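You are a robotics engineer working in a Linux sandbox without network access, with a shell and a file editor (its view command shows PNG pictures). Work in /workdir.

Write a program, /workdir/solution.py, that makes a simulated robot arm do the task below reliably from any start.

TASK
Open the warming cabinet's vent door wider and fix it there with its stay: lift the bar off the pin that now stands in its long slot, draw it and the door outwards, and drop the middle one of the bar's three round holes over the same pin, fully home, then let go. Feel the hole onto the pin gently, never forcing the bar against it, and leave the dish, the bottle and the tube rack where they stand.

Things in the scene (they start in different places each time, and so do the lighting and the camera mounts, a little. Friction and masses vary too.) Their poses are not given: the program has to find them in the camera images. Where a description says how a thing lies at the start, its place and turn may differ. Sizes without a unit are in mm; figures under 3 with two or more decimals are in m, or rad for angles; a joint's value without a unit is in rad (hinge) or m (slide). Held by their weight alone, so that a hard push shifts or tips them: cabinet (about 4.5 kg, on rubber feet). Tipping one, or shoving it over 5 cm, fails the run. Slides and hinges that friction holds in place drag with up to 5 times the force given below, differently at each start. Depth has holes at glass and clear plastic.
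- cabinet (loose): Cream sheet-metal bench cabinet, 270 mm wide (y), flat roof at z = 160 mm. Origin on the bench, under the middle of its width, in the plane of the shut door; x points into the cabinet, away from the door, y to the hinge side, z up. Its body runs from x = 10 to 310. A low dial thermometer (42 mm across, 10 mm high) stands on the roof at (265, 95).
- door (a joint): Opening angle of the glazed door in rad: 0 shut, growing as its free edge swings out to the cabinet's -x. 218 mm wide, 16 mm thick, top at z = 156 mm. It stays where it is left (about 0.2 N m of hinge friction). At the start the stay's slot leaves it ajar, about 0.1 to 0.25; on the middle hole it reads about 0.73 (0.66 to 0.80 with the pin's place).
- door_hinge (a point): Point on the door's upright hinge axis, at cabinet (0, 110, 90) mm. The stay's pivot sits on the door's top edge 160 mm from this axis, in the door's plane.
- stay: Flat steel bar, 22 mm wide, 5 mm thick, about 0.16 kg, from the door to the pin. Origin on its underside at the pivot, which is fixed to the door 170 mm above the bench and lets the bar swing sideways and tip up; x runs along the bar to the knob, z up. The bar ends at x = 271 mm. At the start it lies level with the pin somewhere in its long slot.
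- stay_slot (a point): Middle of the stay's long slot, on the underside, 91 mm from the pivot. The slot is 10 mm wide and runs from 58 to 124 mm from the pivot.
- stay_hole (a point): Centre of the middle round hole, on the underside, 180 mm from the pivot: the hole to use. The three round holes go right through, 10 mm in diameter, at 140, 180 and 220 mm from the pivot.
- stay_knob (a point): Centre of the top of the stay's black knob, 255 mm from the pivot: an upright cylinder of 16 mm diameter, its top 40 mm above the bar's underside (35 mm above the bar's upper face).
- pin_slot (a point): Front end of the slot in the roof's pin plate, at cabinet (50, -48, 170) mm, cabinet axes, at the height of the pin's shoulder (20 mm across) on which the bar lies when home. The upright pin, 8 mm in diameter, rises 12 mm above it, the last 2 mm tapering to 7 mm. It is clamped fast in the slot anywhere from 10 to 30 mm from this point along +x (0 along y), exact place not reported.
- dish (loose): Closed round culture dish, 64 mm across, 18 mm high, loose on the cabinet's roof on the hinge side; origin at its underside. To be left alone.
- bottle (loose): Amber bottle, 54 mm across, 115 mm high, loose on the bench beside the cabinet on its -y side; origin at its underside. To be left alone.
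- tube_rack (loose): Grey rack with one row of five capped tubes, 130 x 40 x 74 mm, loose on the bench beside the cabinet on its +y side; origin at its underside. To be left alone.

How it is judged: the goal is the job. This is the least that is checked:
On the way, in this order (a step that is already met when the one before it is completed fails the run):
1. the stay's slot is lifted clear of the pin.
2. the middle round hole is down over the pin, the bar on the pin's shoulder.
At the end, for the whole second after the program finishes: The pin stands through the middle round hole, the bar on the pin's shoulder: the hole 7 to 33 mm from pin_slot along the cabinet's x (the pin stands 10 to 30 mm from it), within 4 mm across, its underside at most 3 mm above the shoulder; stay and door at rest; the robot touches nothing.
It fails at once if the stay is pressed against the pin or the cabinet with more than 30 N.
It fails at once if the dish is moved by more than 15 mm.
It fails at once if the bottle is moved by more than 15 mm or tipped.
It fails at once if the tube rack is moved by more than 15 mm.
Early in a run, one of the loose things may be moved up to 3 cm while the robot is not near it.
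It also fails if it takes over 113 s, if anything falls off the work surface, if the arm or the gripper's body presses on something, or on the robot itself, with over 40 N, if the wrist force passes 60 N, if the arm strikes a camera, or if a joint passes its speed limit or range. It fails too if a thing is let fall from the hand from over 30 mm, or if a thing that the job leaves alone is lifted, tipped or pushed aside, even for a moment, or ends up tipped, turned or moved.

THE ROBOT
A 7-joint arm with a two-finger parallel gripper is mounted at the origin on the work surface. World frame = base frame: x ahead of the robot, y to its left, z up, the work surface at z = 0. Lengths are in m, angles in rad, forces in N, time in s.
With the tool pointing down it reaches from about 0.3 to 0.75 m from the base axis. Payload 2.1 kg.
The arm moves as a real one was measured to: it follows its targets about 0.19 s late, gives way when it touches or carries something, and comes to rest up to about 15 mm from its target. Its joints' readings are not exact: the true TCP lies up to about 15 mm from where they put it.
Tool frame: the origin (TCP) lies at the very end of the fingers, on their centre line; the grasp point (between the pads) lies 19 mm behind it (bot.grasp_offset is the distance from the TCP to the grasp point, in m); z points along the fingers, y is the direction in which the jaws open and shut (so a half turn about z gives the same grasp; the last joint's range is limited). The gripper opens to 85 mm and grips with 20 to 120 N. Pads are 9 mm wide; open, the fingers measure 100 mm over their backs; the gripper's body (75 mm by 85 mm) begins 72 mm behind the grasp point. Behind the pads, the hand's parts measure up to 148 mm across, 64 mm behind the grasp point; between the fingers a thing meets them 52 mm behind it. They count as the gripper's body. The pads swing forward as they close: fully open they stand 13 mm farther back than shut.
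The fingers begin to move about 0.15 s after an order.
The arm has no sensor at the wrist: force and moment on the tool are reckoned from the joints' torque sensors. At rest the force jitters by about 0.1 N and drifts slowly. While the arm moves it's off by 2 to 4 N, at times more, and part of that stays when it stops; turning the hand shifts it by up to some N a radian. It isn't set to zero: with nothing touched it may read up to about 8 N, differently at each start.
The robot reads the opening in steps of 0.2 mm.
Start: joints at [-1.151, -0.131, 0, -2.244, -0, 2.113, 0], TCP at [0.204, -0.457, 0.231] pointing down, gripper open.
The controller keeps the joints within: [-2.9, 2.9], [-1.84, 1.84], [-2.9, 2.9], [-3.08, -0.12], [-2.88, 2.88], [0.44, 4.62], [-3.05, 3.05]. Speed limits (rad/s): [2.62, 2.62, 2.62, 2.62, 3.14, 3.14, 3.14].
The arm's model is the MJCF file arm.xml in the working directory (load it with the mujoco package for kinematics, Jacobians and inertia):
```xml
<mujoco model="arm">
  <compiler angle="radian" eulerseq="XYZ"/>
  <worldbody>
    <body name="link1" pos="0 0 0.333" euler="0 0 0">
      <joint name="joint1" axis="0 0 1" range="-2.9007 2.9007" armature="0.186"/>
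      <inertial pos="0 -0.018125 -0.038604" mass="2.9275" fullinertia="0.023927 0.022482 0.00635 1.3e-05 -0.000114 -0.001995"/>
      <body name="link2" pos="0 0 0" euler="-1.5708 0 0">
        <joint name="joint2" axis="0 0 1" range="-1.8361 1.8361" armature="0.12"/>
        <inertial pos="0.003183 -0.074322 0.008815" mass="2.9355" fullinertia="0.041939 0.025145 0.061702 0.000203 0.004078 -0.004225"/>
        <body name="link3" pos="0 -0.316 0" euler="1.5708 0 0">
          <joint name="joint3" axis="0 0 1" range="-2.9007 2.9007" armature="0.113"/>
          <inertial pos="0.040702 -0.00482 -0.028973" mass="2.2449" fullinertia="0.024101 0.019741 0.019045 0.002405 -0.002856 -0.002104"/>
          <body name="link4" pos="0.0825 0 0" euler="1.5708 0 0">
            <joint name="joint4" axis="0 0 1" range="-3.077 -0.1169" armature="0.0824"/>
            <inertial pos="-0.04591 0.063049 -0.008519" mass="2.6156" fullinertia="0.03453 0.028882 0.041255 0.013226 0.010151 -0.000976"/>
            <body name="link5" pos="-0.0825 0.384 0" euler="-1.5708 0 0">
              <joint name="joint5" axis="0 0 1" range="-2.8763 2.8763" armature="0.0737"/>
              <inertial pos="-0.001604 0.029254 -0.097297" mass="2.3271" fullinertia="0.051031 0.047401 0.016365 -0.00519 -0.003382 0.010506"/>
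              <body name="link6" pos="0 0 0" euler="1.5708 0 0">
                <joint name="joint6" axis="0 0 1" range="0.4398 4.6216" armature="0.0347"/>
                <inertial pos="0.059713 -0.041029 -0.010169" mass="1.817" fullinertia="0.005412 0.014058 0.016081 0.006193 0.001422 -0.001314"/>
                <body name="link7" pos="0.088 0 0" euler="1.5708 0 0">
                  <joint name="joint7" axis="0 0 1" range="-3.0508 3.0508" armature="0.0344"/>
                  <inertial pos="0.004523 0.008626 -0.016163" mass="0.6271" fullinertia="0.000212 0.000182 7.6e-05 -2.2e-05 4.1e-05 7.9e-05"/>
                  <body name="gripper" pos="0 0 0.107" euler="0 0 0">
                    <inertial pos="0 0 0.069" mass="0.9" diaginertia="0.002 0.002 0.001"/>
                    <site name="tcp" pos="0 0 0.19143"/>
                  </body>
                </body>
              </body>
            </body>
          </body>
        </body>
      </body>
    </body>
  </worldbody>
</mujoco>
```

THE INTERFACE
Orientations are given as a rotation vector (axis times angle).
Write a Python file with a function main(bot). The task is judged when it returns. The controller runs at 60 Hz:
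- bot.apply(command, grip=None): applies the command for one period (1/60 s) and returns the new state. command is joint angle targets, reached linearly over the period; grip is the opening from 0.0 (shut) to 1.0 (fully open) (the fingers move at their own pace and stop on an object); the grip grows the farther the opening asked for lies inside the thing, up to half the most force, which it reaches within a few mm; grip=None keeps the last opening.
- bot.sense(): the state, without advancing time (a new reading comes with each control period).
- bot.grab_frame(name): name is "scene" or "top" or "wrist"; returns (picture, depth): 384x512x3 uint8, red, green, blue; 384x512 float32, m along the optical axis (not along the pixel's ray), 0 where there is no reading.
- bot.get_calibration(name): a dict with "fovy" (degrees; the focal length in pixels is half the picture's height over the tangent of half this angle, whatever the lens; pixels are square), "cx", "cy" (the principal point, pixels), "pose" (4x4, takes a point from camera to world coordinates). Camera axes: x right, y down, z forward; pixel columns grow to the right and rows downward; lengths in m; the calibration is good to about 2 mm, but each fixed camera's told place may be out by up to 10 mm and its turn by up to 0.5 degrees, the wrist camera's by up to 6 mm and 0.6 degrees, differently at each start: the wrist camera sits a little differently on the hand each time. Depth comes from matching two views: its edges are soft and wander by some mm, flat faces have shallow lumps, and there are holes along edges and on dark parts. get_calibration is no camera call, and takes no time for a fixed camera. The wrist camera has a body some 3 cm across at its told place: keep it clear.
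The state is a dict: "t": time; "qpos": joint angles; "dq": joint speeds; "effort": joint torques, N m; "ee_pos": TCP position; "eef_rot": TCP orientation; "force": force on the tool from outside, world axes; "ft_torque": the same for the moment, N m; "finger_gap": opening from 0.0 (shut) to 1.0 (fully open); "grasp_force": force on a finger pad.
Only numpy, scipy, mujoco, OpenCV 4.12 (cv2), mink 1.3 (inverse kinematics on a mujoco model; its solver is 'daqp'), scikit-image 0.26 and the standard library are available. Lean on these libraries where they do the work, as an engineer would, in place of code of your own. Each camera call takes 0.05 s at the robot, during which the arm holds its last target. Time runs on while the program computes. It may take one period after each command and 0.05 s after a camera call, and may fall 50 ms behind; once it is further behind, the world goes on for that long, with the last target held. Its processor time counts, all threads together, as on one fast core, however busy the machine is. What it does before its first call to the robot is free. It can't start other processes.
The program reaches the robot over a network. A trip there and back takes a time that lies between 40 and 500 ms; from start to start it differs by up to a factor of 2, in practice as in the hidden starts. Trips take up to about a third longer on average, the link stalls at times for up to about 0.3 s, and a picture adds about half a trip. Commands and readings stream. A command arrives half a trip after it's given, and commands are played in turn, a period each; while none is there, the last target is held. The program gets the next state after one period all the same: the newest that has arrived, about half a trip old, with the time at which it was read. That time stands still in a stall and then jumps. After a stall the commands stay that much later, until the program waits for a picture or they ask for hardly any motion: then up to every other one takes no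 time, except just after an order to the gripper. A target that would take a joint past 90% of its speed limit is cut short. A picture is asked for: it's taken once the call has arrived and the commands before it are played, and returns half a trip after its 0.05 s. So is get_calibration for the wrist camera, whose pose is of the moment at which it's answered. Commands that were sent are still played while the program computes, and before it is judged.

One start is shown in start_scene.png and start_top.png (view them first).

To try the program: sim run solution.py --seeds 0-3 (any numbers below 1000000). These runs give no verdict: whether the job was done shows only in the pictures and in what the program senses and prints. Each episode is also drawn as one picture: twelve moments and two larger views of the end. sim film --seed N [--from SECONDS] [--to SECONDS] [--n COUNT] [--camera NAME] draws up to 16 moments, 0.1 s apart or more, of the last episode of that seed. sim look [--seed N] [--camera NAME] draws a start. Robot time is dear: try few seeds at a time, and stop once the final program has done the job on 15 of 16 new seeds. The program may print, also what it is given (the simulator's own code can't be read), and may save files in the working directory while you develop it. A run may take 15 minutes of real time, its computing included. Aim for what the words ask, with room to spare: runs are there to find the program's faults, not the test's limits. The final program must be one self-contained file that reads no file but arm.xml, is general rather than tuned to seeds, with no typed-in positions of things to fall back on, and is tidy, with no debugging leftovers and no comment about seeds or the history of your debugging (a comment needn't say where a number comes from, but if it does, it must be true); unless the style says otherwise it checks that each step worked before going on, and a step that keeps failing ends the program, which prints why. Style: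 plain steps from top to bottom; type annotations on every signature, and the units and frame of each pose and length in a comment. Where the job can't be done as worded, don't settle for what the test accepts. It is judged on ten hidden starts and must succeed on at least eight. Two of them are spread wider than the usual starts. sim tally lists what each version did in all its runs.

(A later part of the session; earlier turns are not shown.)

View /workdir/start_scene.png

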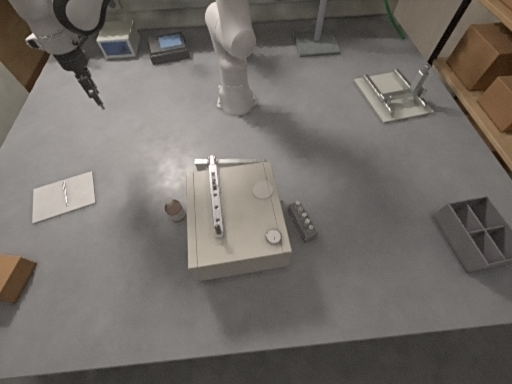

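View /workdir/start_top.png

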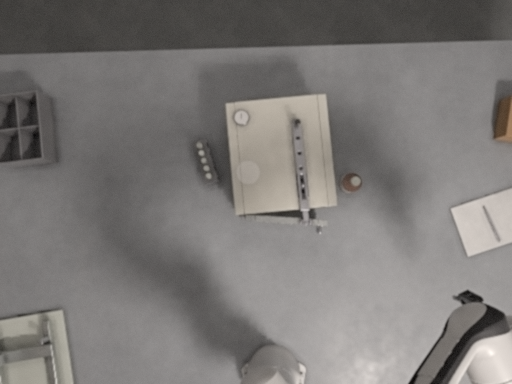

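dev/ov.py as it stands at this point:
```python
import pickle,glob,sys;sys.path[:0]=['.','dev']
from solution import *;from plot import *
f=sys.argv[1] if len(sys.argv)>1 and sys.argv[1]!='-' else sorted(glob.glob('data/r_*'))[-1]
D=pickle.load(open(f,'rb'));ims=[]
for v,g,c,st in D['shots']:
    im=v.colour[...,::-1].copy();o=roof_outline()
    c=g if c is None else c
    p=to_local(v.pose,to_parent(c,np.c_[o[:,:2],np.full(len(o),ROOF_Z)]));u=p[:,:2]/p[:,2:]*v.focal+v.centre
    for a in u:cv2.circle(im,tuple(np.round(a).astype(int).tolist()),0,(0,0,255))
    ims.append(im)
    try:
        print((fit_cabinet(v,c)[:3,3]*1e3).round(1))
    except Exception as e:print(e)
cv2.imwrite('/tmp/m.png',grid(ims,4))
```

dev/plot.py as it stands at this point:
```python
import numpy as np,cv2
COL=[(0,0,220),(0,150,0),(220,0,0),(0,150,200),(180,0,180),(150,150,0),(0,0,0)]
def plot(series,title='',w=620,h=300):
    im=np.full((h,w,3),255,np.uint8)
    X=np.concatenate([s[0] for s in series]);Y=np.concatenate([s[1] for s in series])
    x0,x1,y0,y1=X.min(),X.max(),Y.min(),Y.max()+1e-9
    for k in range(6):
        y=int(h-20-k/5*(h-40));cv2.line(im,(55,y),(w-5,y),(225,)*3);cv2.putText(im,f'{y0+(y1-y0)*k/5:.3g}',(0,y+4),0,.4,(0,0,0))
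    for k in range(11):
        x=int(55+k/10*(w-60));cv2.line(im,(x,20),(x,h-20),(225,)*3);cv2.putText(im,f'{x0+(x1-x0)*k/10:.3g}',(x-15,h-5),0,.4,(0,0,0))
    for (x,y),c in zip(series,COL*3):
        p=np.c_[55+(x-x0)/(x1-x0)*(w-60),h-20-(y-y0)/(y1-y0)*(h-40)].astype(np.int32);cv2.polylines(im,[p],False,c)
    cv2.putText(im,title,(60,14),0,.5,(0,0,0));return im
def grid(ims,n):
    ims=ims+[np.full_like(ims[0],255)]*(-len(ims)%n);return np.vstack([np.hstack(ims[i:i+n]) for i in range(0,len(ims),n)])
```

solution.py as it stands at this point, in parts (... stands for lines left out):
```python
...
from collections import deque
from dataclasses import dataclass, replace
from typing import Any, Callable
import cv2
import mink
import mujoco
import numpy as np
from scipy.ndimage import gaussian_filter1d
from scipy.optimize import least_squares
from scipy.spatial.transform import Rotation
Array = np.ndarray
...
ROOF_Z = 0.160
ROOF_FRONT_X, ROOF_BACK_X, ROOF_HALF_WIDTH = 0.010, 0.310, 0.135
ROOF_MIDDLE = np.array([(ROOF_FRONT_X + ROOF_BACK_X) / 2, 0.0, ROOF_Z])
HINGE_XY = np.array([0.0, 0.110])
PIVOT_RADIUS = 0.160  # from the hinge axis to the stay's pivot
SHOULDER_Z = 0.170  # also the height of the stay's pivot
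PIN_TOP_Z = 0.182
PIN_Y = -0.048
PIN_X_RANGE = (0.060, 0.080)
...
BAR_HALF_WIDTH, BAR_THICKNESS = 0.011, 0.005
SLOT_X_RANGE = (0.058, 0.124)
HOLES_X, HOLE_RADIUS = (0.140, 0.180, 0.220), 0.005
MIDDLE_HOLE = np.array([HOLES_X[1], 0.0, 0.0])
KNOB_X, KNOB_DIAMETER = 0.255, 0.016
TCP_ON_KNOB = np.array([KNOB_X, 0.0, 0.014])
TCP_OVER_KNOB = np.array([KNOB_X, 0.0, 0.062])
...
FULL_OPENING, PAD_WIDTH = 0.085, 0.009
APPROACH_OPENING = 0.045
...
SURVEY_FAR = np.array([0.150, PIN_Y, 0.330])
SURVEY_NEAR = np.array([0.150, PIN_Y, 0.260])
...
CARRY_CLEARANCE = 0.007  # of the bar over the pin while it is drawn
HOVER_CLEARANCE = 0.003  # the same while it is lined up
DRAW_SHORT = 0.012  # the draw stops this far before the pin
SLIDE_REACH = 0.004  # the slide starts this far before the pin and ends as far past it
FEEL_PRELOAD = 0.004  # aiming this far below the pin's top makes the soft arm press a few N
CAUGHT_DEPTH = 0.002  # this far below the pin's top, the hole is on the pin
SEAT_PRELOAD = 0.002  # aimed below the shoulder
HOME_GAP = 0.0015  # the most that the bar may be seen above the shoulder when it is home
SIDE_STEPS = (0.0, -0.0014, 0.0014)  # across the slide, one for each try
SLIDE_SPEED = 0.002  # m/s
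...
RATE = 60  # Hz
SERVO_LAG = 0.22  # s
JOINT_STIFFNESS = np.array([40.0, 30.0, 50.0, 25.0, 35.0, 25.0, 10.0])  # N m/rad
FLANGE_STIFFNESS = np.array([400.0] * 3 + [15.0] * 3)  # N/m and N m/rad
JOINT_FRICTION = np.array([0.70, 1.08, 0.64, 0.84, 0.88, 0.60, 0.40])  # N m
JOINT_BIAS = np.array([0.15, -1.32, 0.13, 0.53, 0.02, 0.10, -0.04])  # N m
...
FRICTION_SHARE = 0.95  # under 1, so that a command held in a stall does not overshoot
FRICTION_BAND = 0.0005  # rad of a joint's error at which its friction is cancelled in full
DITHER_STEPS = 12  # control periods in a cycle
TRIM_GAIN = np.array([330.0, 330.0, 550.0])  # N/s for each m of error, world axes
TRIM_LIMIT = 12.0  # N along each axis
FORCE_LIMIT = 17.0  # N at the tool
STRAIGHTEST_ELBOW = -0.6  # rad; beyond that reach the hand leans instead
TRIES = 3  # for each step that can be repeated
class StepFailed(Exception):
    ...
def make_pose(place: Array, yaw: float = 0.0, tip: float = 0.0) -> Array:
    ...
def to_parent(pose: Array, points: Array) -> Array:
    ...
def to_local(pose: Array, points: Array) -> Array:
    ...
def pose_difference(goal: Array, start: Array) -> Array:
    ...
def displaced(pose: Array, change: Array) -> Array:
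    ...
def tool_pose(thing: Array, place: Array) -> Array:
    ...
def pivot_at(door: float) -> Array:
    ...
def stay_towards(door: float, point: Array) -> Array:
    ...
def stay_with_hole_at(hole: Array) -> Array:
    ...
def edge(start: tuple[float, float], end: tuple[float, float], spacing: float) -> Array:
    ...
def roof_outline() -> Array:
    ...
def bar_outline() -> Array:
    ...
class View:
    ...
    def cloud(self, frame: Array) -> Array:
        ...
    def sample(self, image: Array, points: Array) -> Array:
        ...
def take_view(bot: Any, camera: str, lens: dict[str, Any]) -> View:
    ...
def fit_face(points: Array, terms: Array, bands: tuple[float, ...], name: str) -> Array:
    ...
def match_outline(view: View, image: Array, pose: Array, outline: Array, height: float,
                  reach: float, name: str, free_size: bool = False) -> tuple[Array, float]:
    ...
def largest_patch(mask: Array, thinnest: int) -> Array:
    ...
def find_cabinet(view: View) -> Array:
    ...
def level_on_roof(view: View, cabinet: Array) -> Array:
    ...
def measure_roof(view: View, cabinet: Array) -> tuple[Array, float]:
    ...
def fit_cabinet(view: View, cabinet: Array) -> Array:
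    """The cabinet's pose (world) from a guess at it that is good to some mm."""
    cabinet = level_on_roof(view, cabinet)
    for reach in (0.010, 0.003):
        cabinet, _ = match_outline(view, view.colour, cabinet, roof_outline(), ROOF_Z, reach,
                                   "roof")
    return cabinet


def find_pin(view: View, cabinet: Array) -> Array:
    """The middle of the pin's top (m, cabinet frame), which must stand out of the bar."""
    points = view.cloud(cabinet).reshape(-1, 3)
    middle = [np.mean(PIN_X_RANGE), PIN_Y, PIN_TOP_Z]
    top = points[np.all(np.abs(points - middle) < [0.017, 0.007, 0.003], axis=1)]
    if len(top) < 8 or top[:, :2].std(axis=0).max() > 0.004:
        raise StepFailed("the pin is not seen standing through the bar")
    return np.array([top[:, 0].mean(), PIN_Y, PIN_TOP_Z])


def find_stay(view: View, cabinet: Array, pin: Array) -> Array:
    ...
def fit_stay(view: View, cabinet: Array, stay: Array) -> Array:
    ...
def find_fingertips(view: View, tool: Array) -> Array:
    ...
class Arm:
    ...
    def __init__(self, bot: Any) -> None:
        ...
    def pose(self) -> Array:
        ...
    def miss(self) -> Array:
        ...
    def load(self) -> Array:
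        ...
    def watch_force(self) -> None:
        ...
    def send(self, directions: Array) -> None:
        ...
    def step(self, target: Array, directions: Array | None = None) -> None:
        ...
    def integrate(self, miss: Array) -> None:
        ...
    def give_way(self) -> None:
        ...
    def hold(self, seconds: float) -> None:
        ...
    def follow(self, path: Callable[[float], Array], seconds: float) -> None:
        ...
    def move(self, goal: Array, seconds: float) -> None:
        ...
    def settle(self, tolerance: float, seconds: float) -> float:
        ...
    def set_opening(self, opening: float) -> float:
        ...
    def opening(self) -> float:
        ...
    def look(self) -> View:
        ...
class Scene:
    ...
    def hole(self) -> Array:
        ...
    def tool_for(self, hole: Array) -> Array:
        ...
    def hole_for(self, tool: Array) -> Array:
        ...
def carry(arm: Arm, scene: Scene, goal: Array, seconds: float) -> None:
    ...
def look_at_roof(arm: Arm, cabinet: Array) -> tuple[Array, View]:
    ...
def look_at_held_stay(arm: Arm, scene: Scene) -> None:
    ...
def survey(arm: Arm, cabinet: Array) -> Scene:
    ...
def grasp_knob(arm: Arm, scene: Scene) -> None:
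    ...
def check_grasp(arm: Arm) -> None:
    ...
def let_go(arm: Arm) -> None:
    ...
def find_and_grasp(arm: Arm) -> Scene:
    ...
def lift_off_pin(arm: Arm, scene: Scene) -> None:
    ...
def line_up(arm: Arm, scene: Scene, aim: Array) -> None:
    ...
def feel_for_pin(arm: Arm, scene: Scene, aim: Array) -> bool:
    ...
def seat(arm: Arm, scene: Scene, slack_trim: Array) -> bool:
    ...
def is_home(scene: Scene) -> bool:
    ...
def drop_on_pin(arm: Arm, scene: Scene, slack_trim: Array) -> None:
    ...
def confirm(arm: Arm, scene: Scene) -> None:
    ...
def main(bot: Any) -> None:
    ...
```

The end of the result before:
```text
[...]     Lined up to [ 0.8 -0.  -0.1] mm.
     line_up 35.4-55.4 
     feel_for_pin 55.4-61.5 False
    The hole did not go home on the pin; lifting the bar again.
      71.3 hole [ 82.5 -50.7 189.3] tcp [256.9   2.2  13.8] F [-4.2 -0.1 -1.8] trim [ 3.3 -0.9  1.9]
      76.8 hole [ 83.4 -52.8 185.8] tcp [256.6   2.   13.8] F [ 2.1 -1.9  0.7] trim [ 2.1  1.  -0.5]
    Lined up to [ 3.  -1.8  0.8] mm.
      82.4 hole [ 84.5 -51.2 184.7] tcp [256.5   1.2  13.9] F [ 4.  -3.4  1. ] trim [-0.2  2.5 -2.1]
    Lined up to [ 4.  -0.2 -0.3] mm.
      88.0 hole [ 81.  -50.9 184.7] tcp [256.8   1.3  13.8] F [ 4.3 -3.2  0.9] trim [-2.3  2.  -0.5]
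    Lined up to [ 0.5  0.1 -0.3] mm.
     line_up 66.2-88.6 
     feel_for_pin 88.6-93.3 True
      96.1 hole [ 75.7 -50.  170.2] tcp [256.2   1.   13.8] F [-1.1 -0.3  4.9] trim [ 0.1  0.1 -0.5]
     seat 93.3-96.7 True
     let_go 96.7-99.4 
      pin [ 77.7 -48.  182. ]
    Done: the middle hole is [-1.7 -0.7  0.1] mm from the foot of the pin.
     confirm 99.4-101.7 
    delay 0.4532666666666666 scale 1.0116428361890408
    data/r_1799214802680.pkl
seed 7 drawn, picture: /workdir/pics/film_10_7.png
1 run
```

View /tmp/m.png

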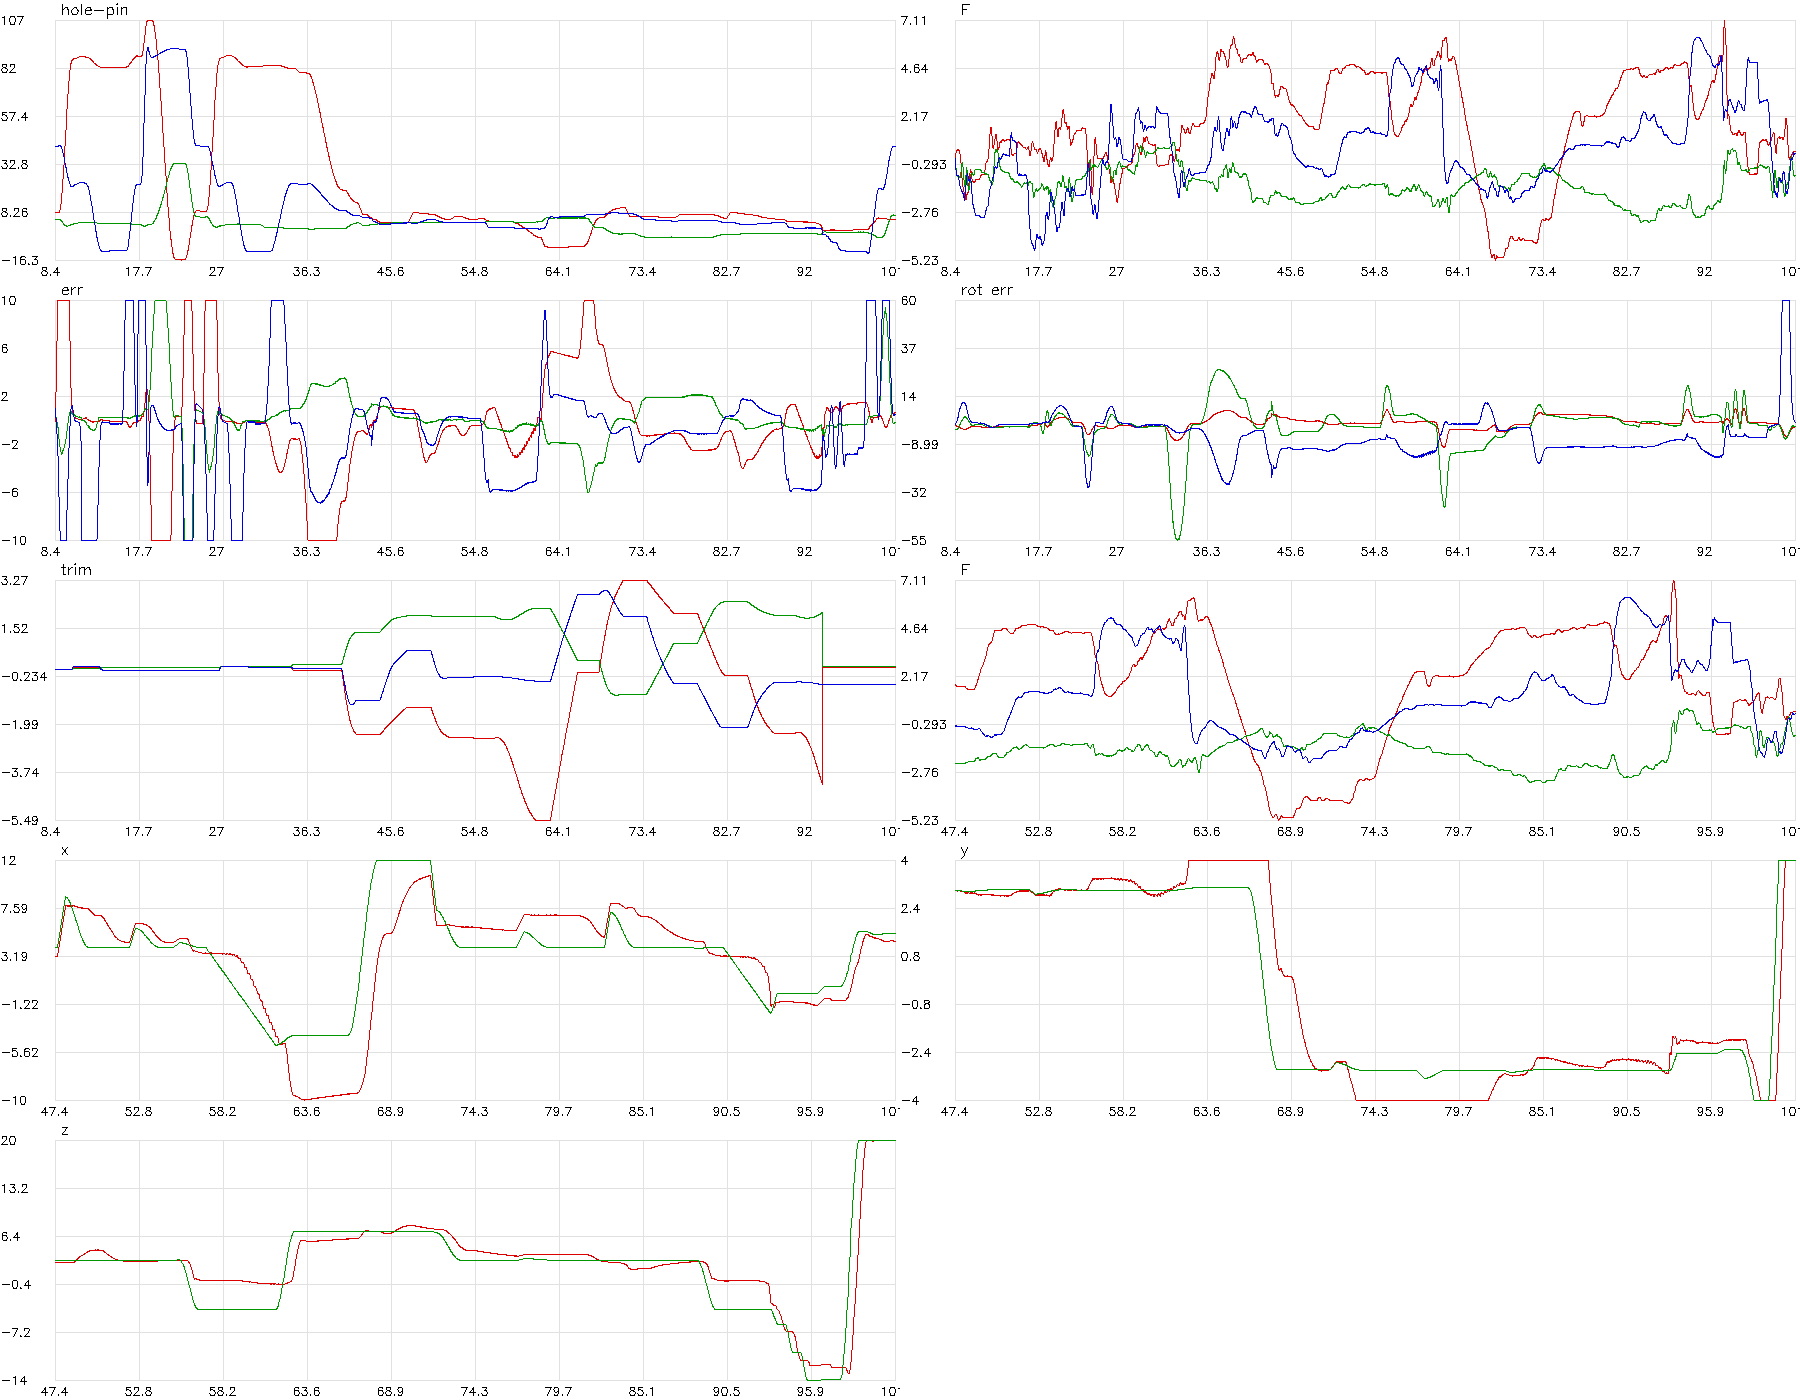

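```bash
cd /workdir; python dev/ov.py; python - <<'E'
import pickle,glob,sys;sys.path[:0]=['.','dev']
from solution import *;from plot import *
D=pickle.load(open(sorted(glob.glob('data/r_*'))[-1],'rb'));ims=[]
for v,g,c,st in D['shots']:print((c[:3,3]*1e3).round(1),np.round(st['t'],1))
for k in (1,7,8,9,10,11):
    v,g,c,st=D['shots'][k]
    X,Y=np.meshgrid(np.arange(-.015,.33,.0005),np.arange(.15,-.15,-.0005))
    a=np.nan_to_num(v.sample(v.colour,to_parent(c,np.dstack([X,Y,X*0+ROOF_Z])))).astype(np.uint8)[...,::-1].copy()
    for x,y in roof_outline()[:,:2]:cv2.circle(a,(int((x+.015)*2000),int((.15-y)*2000)),1,(0,0,255),-1)
    ims.append(a)
cv2.imwrite('/tmp/z.png',grid(ims,3))
E
```

View /tmp/z.png

```text
[447.2 170.9   0.8]
[4.457e+02 1.726e+02 2.000e-01]
[445.1 171.8  -1.6]
[4.478e+02 1.727e+02 1.000e-01]
[ 4.458e+02  1.726e+02 -3.000e-01]
[445.  171.7  -2. ]
[443.8 174.1  -1.6]
[444.9 174.1  -0.8]
[456.7 173.9   0.7]
[4.464e+02 1.755e+02 4.000e-01]
[4.447e+02 1.759e+02 4.000e-01]
[444.3 175.9   0.5]
[448.8 175.2   0.6]
[4.478e+02 1.754e+02 4.000e-01]
[4.445e+02 1.759e+02 3.000e-01]
[4.443e+02 1.759e+02 4.000e-01]
[4.441e+02 1.753e+02 1.000e-01]
[ 4.456e+02  1.729e+02 -1.000e-01]
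[447.1 170.9   0.8] 6.0
[4.457e+02 1.726e+02 2.000e-01] 8.3
[445.  171.8  -1.6] 11.1
[447.8 172.7   0. ] 22.3
[ 4.458e+02  1.726e+02 -3.000e-01] 24.6
[445.  171.7  -2. ] 27.4
[443.8 174.2  -1.6] 31.6
[444.9 174.   -0.8] 35.4
[450.7 174.7   0.5] 42.3
[4.464e+02 1.755e+02 4.000e-01] 48.0
[4.447e+02 1.759e+02 4.000e-01] 52.6
[444.3 175.9   0.5] 55.4
[448.8 175.1   0.6] 71.9
[4.477e+02 1.754e+02 4.000e-01] 77.4
[4.445e+02 1.759e+02 3.000e-01] 83.0
[4.443e+02 1.759e+02 4.000e-01] 88.6
[4.441e+02 1.753e+02 1.000e-01] 96.7
[ 4.457e+02  1.728e+02 -1.000e-01] 101.7
```

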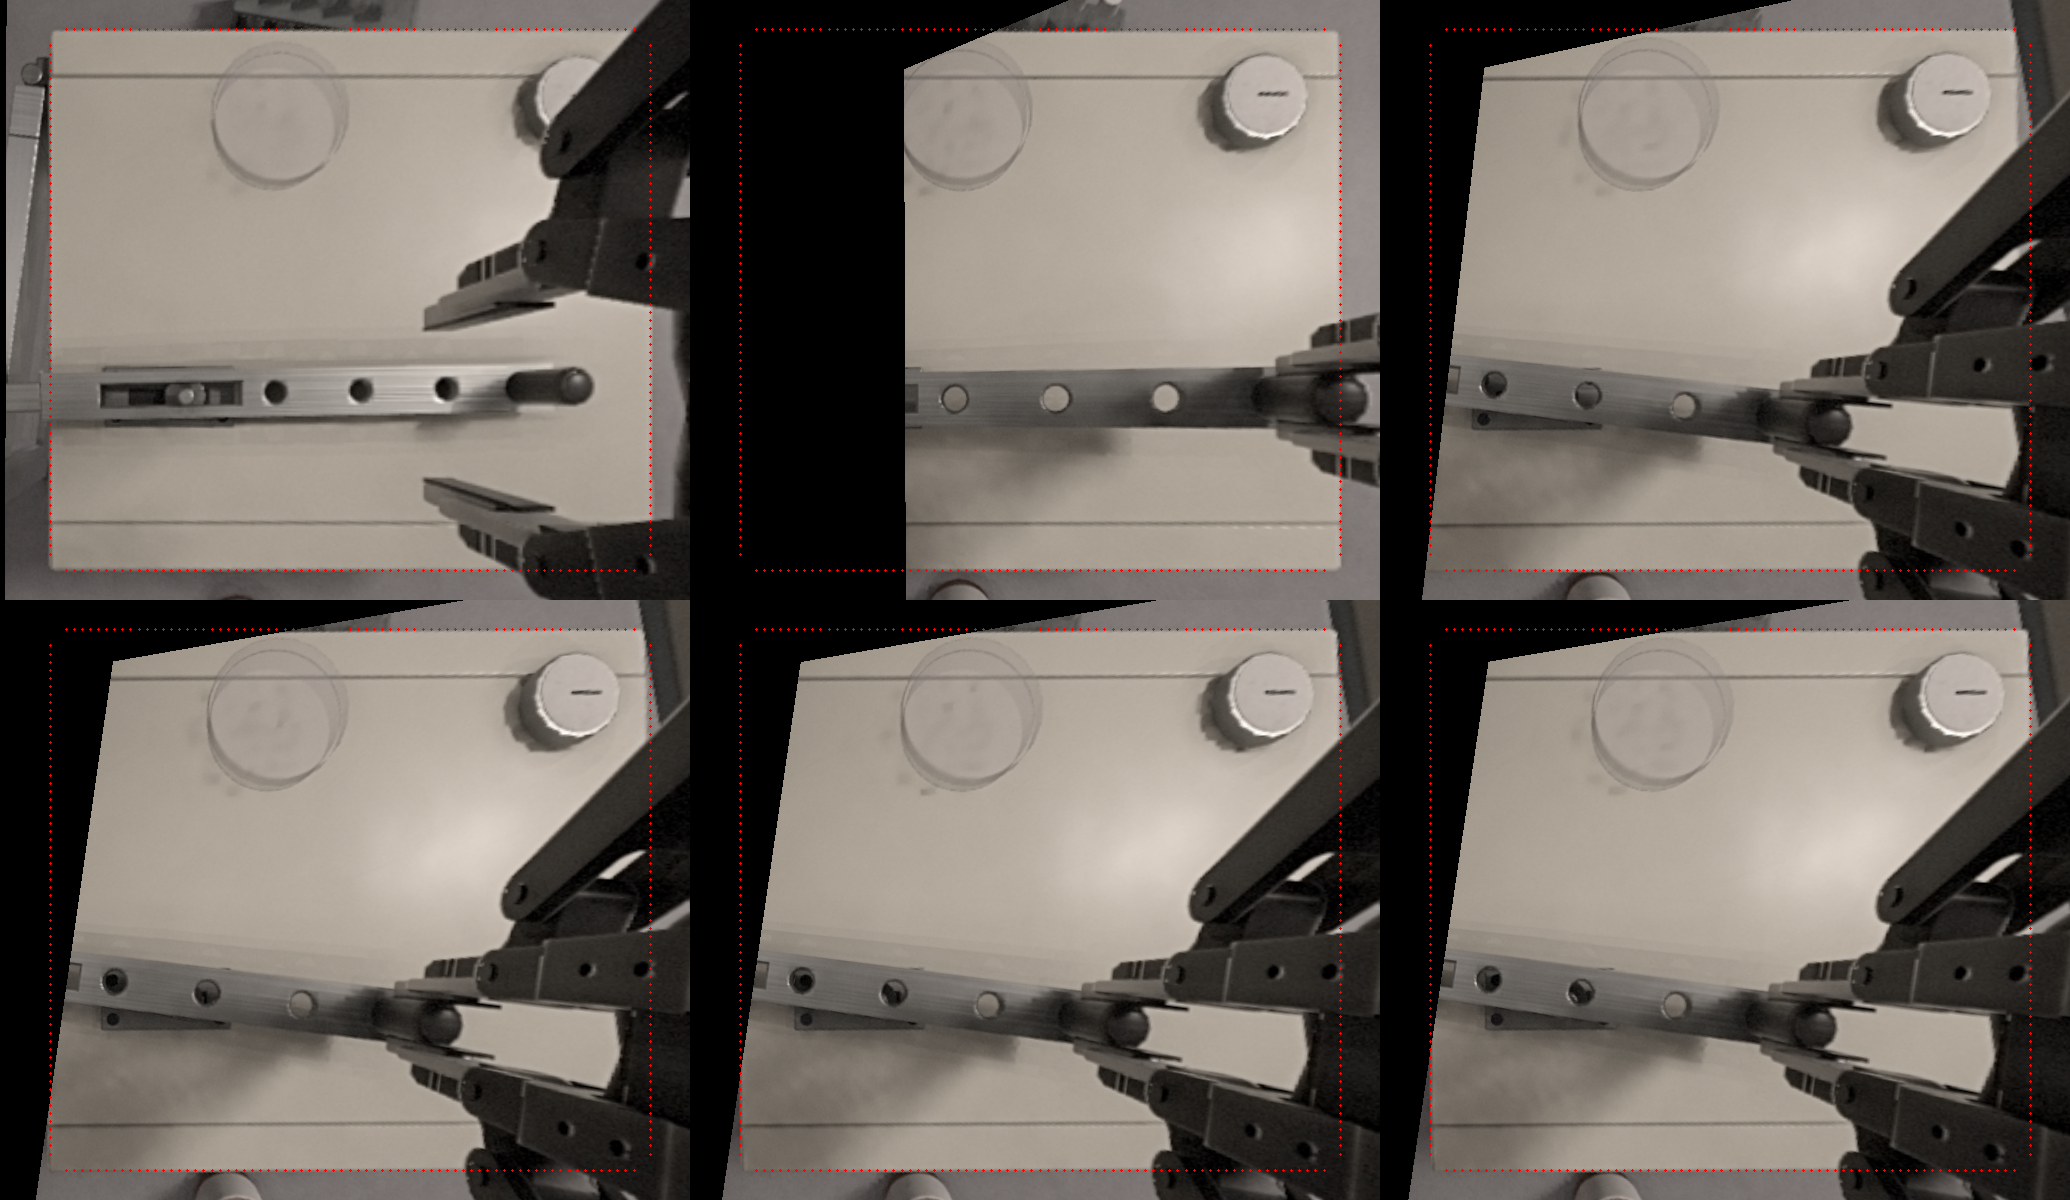

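```bash
cd /workdir; python - <<'E'
s=open('solution.py').read()
a=s.index("    for reach in (0.010, 0.003):");b=s.index("def find_pin")
s=s[:a]+'''    # Depth tells the roof's edges from those on the bench behind them; colour places them exactly.
    solid = cv2.medianBlur((view.cloud(cabinet)[..., 2] > ROOF_Z - 0.003).astype(np.uint8), 5)
    for image, reach in ((solid, 0.010), (view.colour, 0.0025), (view.colour, 0.0015)):
        cabinet, _ = match_outline(view, image, cabinet, roof_outline(), ROOF_Z, reach, "roof")
    return cabinet


'''+s[b:]
open('solution.py','w').write(s)
E
cat > dev/a7.py <<'E'
import pickle,glob,sys;sys.path[:0]=['.','dev']
from solution import *
import solution as S
np.set_printoptions(precision=1,suppress=True,linewidth=200)
ls=S.least_squares;cnt=[]
def w(*a,**k):
    r=ls(*a,**k);cnt.append((int((abs(r.fun[:-4])<2).sum()),len(r.fun)-4));return r
S.least_squares=w
rng=np.random.default_rng(0)
for f in sys.argv[1:]:
    D=pickle.load(open(f,'rb'));print(f);o=[];sp=[];ref=D['shots'][1][2]
    for v,g,c,st in D['shots']:
        r=[to_local(ref,to_parent(fit_cabinet(v,g@make_pose(np.r_[rng.uniform(-1,1,2)*.004*k,0],rng.uniform(-1,1)*.005*k)),np.array([.07,-.048,.182])))*1e3 for k in(0,1,1,1)]
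        o.append(np.r_[r[0][:2]-[70,-48],r[0][:2]-to_local(ref,to_parent(c,np.array([.07,-.048,.182])))[:2]*1e3,np.ptp(r,axis=0)[:2]])
    print(np.array(o).T);print(min(a for a,b in cnt),min(a/b for a,b in cnt));cnt.clear()
E
python dev/a7.py $(ls data/r_* | tail -5)
```

```text
data/r_1799214579737.pkl
[[ 0.4  0.1  0.3 -1.6 -0.3 -0.9 -0.7 -0.6  0.3]
 [-0.5 -0.   0.3  2.9  2.6  3.2  3.2  3.2  0. ]
 [ 0.   0.1  0.  -0.1  0.  -0.4 -0.1 -0.   0. ]
 [-0.  -0.  -0.   0.1 -0.1  0.1 -0.  -0.  -0. ]
 [ 0.   0.   0.   0.   0.   0.5  0.1  0.   0. ]
 [ 0.   0.   0.   0.   0.   0.1  0.   0.   0. ]]
61 0.5952380952380952
data/r_1799214583042.pkl
[[-1.2  0.1  0.1 -0.6  0.4  0.2 -0.8 -0.8 -0.1]
 [-2.4 -0.   0.6  2.   1.8  2.3  2.5  2.4 -0. ]
 [ 0.   0.1 -0.  -0.   0.  -0.  -0.   0.   0.1]
 [ 0.  -0.  -0.   0.   0.   0.   0.   0.  -0. ]
 [ 0.   0.   0.   0.   0.   0.   0.   0.   0. ]
 [ 0.   0.   0.   0.   0.   0.   0.   0.   0. ]]
63 0.6764705882352942
data/r_1799214585920.pkl
[[-1.9  0.   0.1 -0.8  0.7 -0.8 -1.2 -1.7 -0.2]
 [-0.3 -0.  -0.3  0.9  1.2  2.   2.   1.8 -0.1]
 [ 0.   0.   0.  -0.  -0.  -0.   0.   0.  -0. ]
 [-0.  -0.  -0.  -0.   0.   0.   0.   0.  -0. ]
 [ 0.   0.   0.   0.   0.   0.   0.   0.   0. ]
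 [ 0.   0.   0.   0.   0.   0.   0.   0.   0. ]]
63 0.6739130434782609
data/r_1799214586242.pkl
[[-4.4  0.  -0.2 -1.3 -0.1 -0.8 -1.1 -1.2 -0.1]
 [ 0.5 -0.1  0.2  1.3  1.5  1.9  1.8  1.5 -0.1]
 [ 0.   0.  -0.   0.   0.  -0.1 -0.  -0.1  0. ]
 [ 0.  -0.1 -0.  -0.  -0.   0.   0.  -0.   0. ]
 [ 0.   0.   0.   0.   0.   0.4  0.   0.1  0. ]
 [ 0.   0.   0.   0.   0.   0.1  0.   0.   0. ]]
61 0.6417112299465241
data/r_1799214802680.pkl
[[ 1.4  0.1 -0.7  1.7  0.1 -0.7 -2.4 -1.  -2.3 -2.  -1.9 -2.1 -1.6 -2.1 -2.  -2.1 -2.1 -0.1]
 [-2.1 -0.  -0.7 -0.2 -0.  -0.7  1.1  1.1  2.5  2.5  2.6  2.6  2.4  2.6  2.6  2.7  2.3  0.2]
 [-0.   0.1  0.   0.   0.1 -0.   0.1  0.  -6.8 -2.  -0.2 -0.  -3.9 -3.4 -0.1 -0.  -0.   0. ]
 [ 0.  -0.   0.   0.  -0.  -0.  -0.1  0.   0.   0.   0.   0.  -0.  -0.  -0.   0.  -0.  -0. ]
 [ 0.   0.   0.   0.   0.   0.   0.   0.   4.1  2.1  0.1  0.   0.   0.   0.   0.2  0.   0. ]
 [ 0.   0.   0.   0.   0.   0.   0.   0.   0.1  0.1  0.1  0.1  0.   0.   0.   0.   0.   0. ]]
57 0.6162162162162163
```

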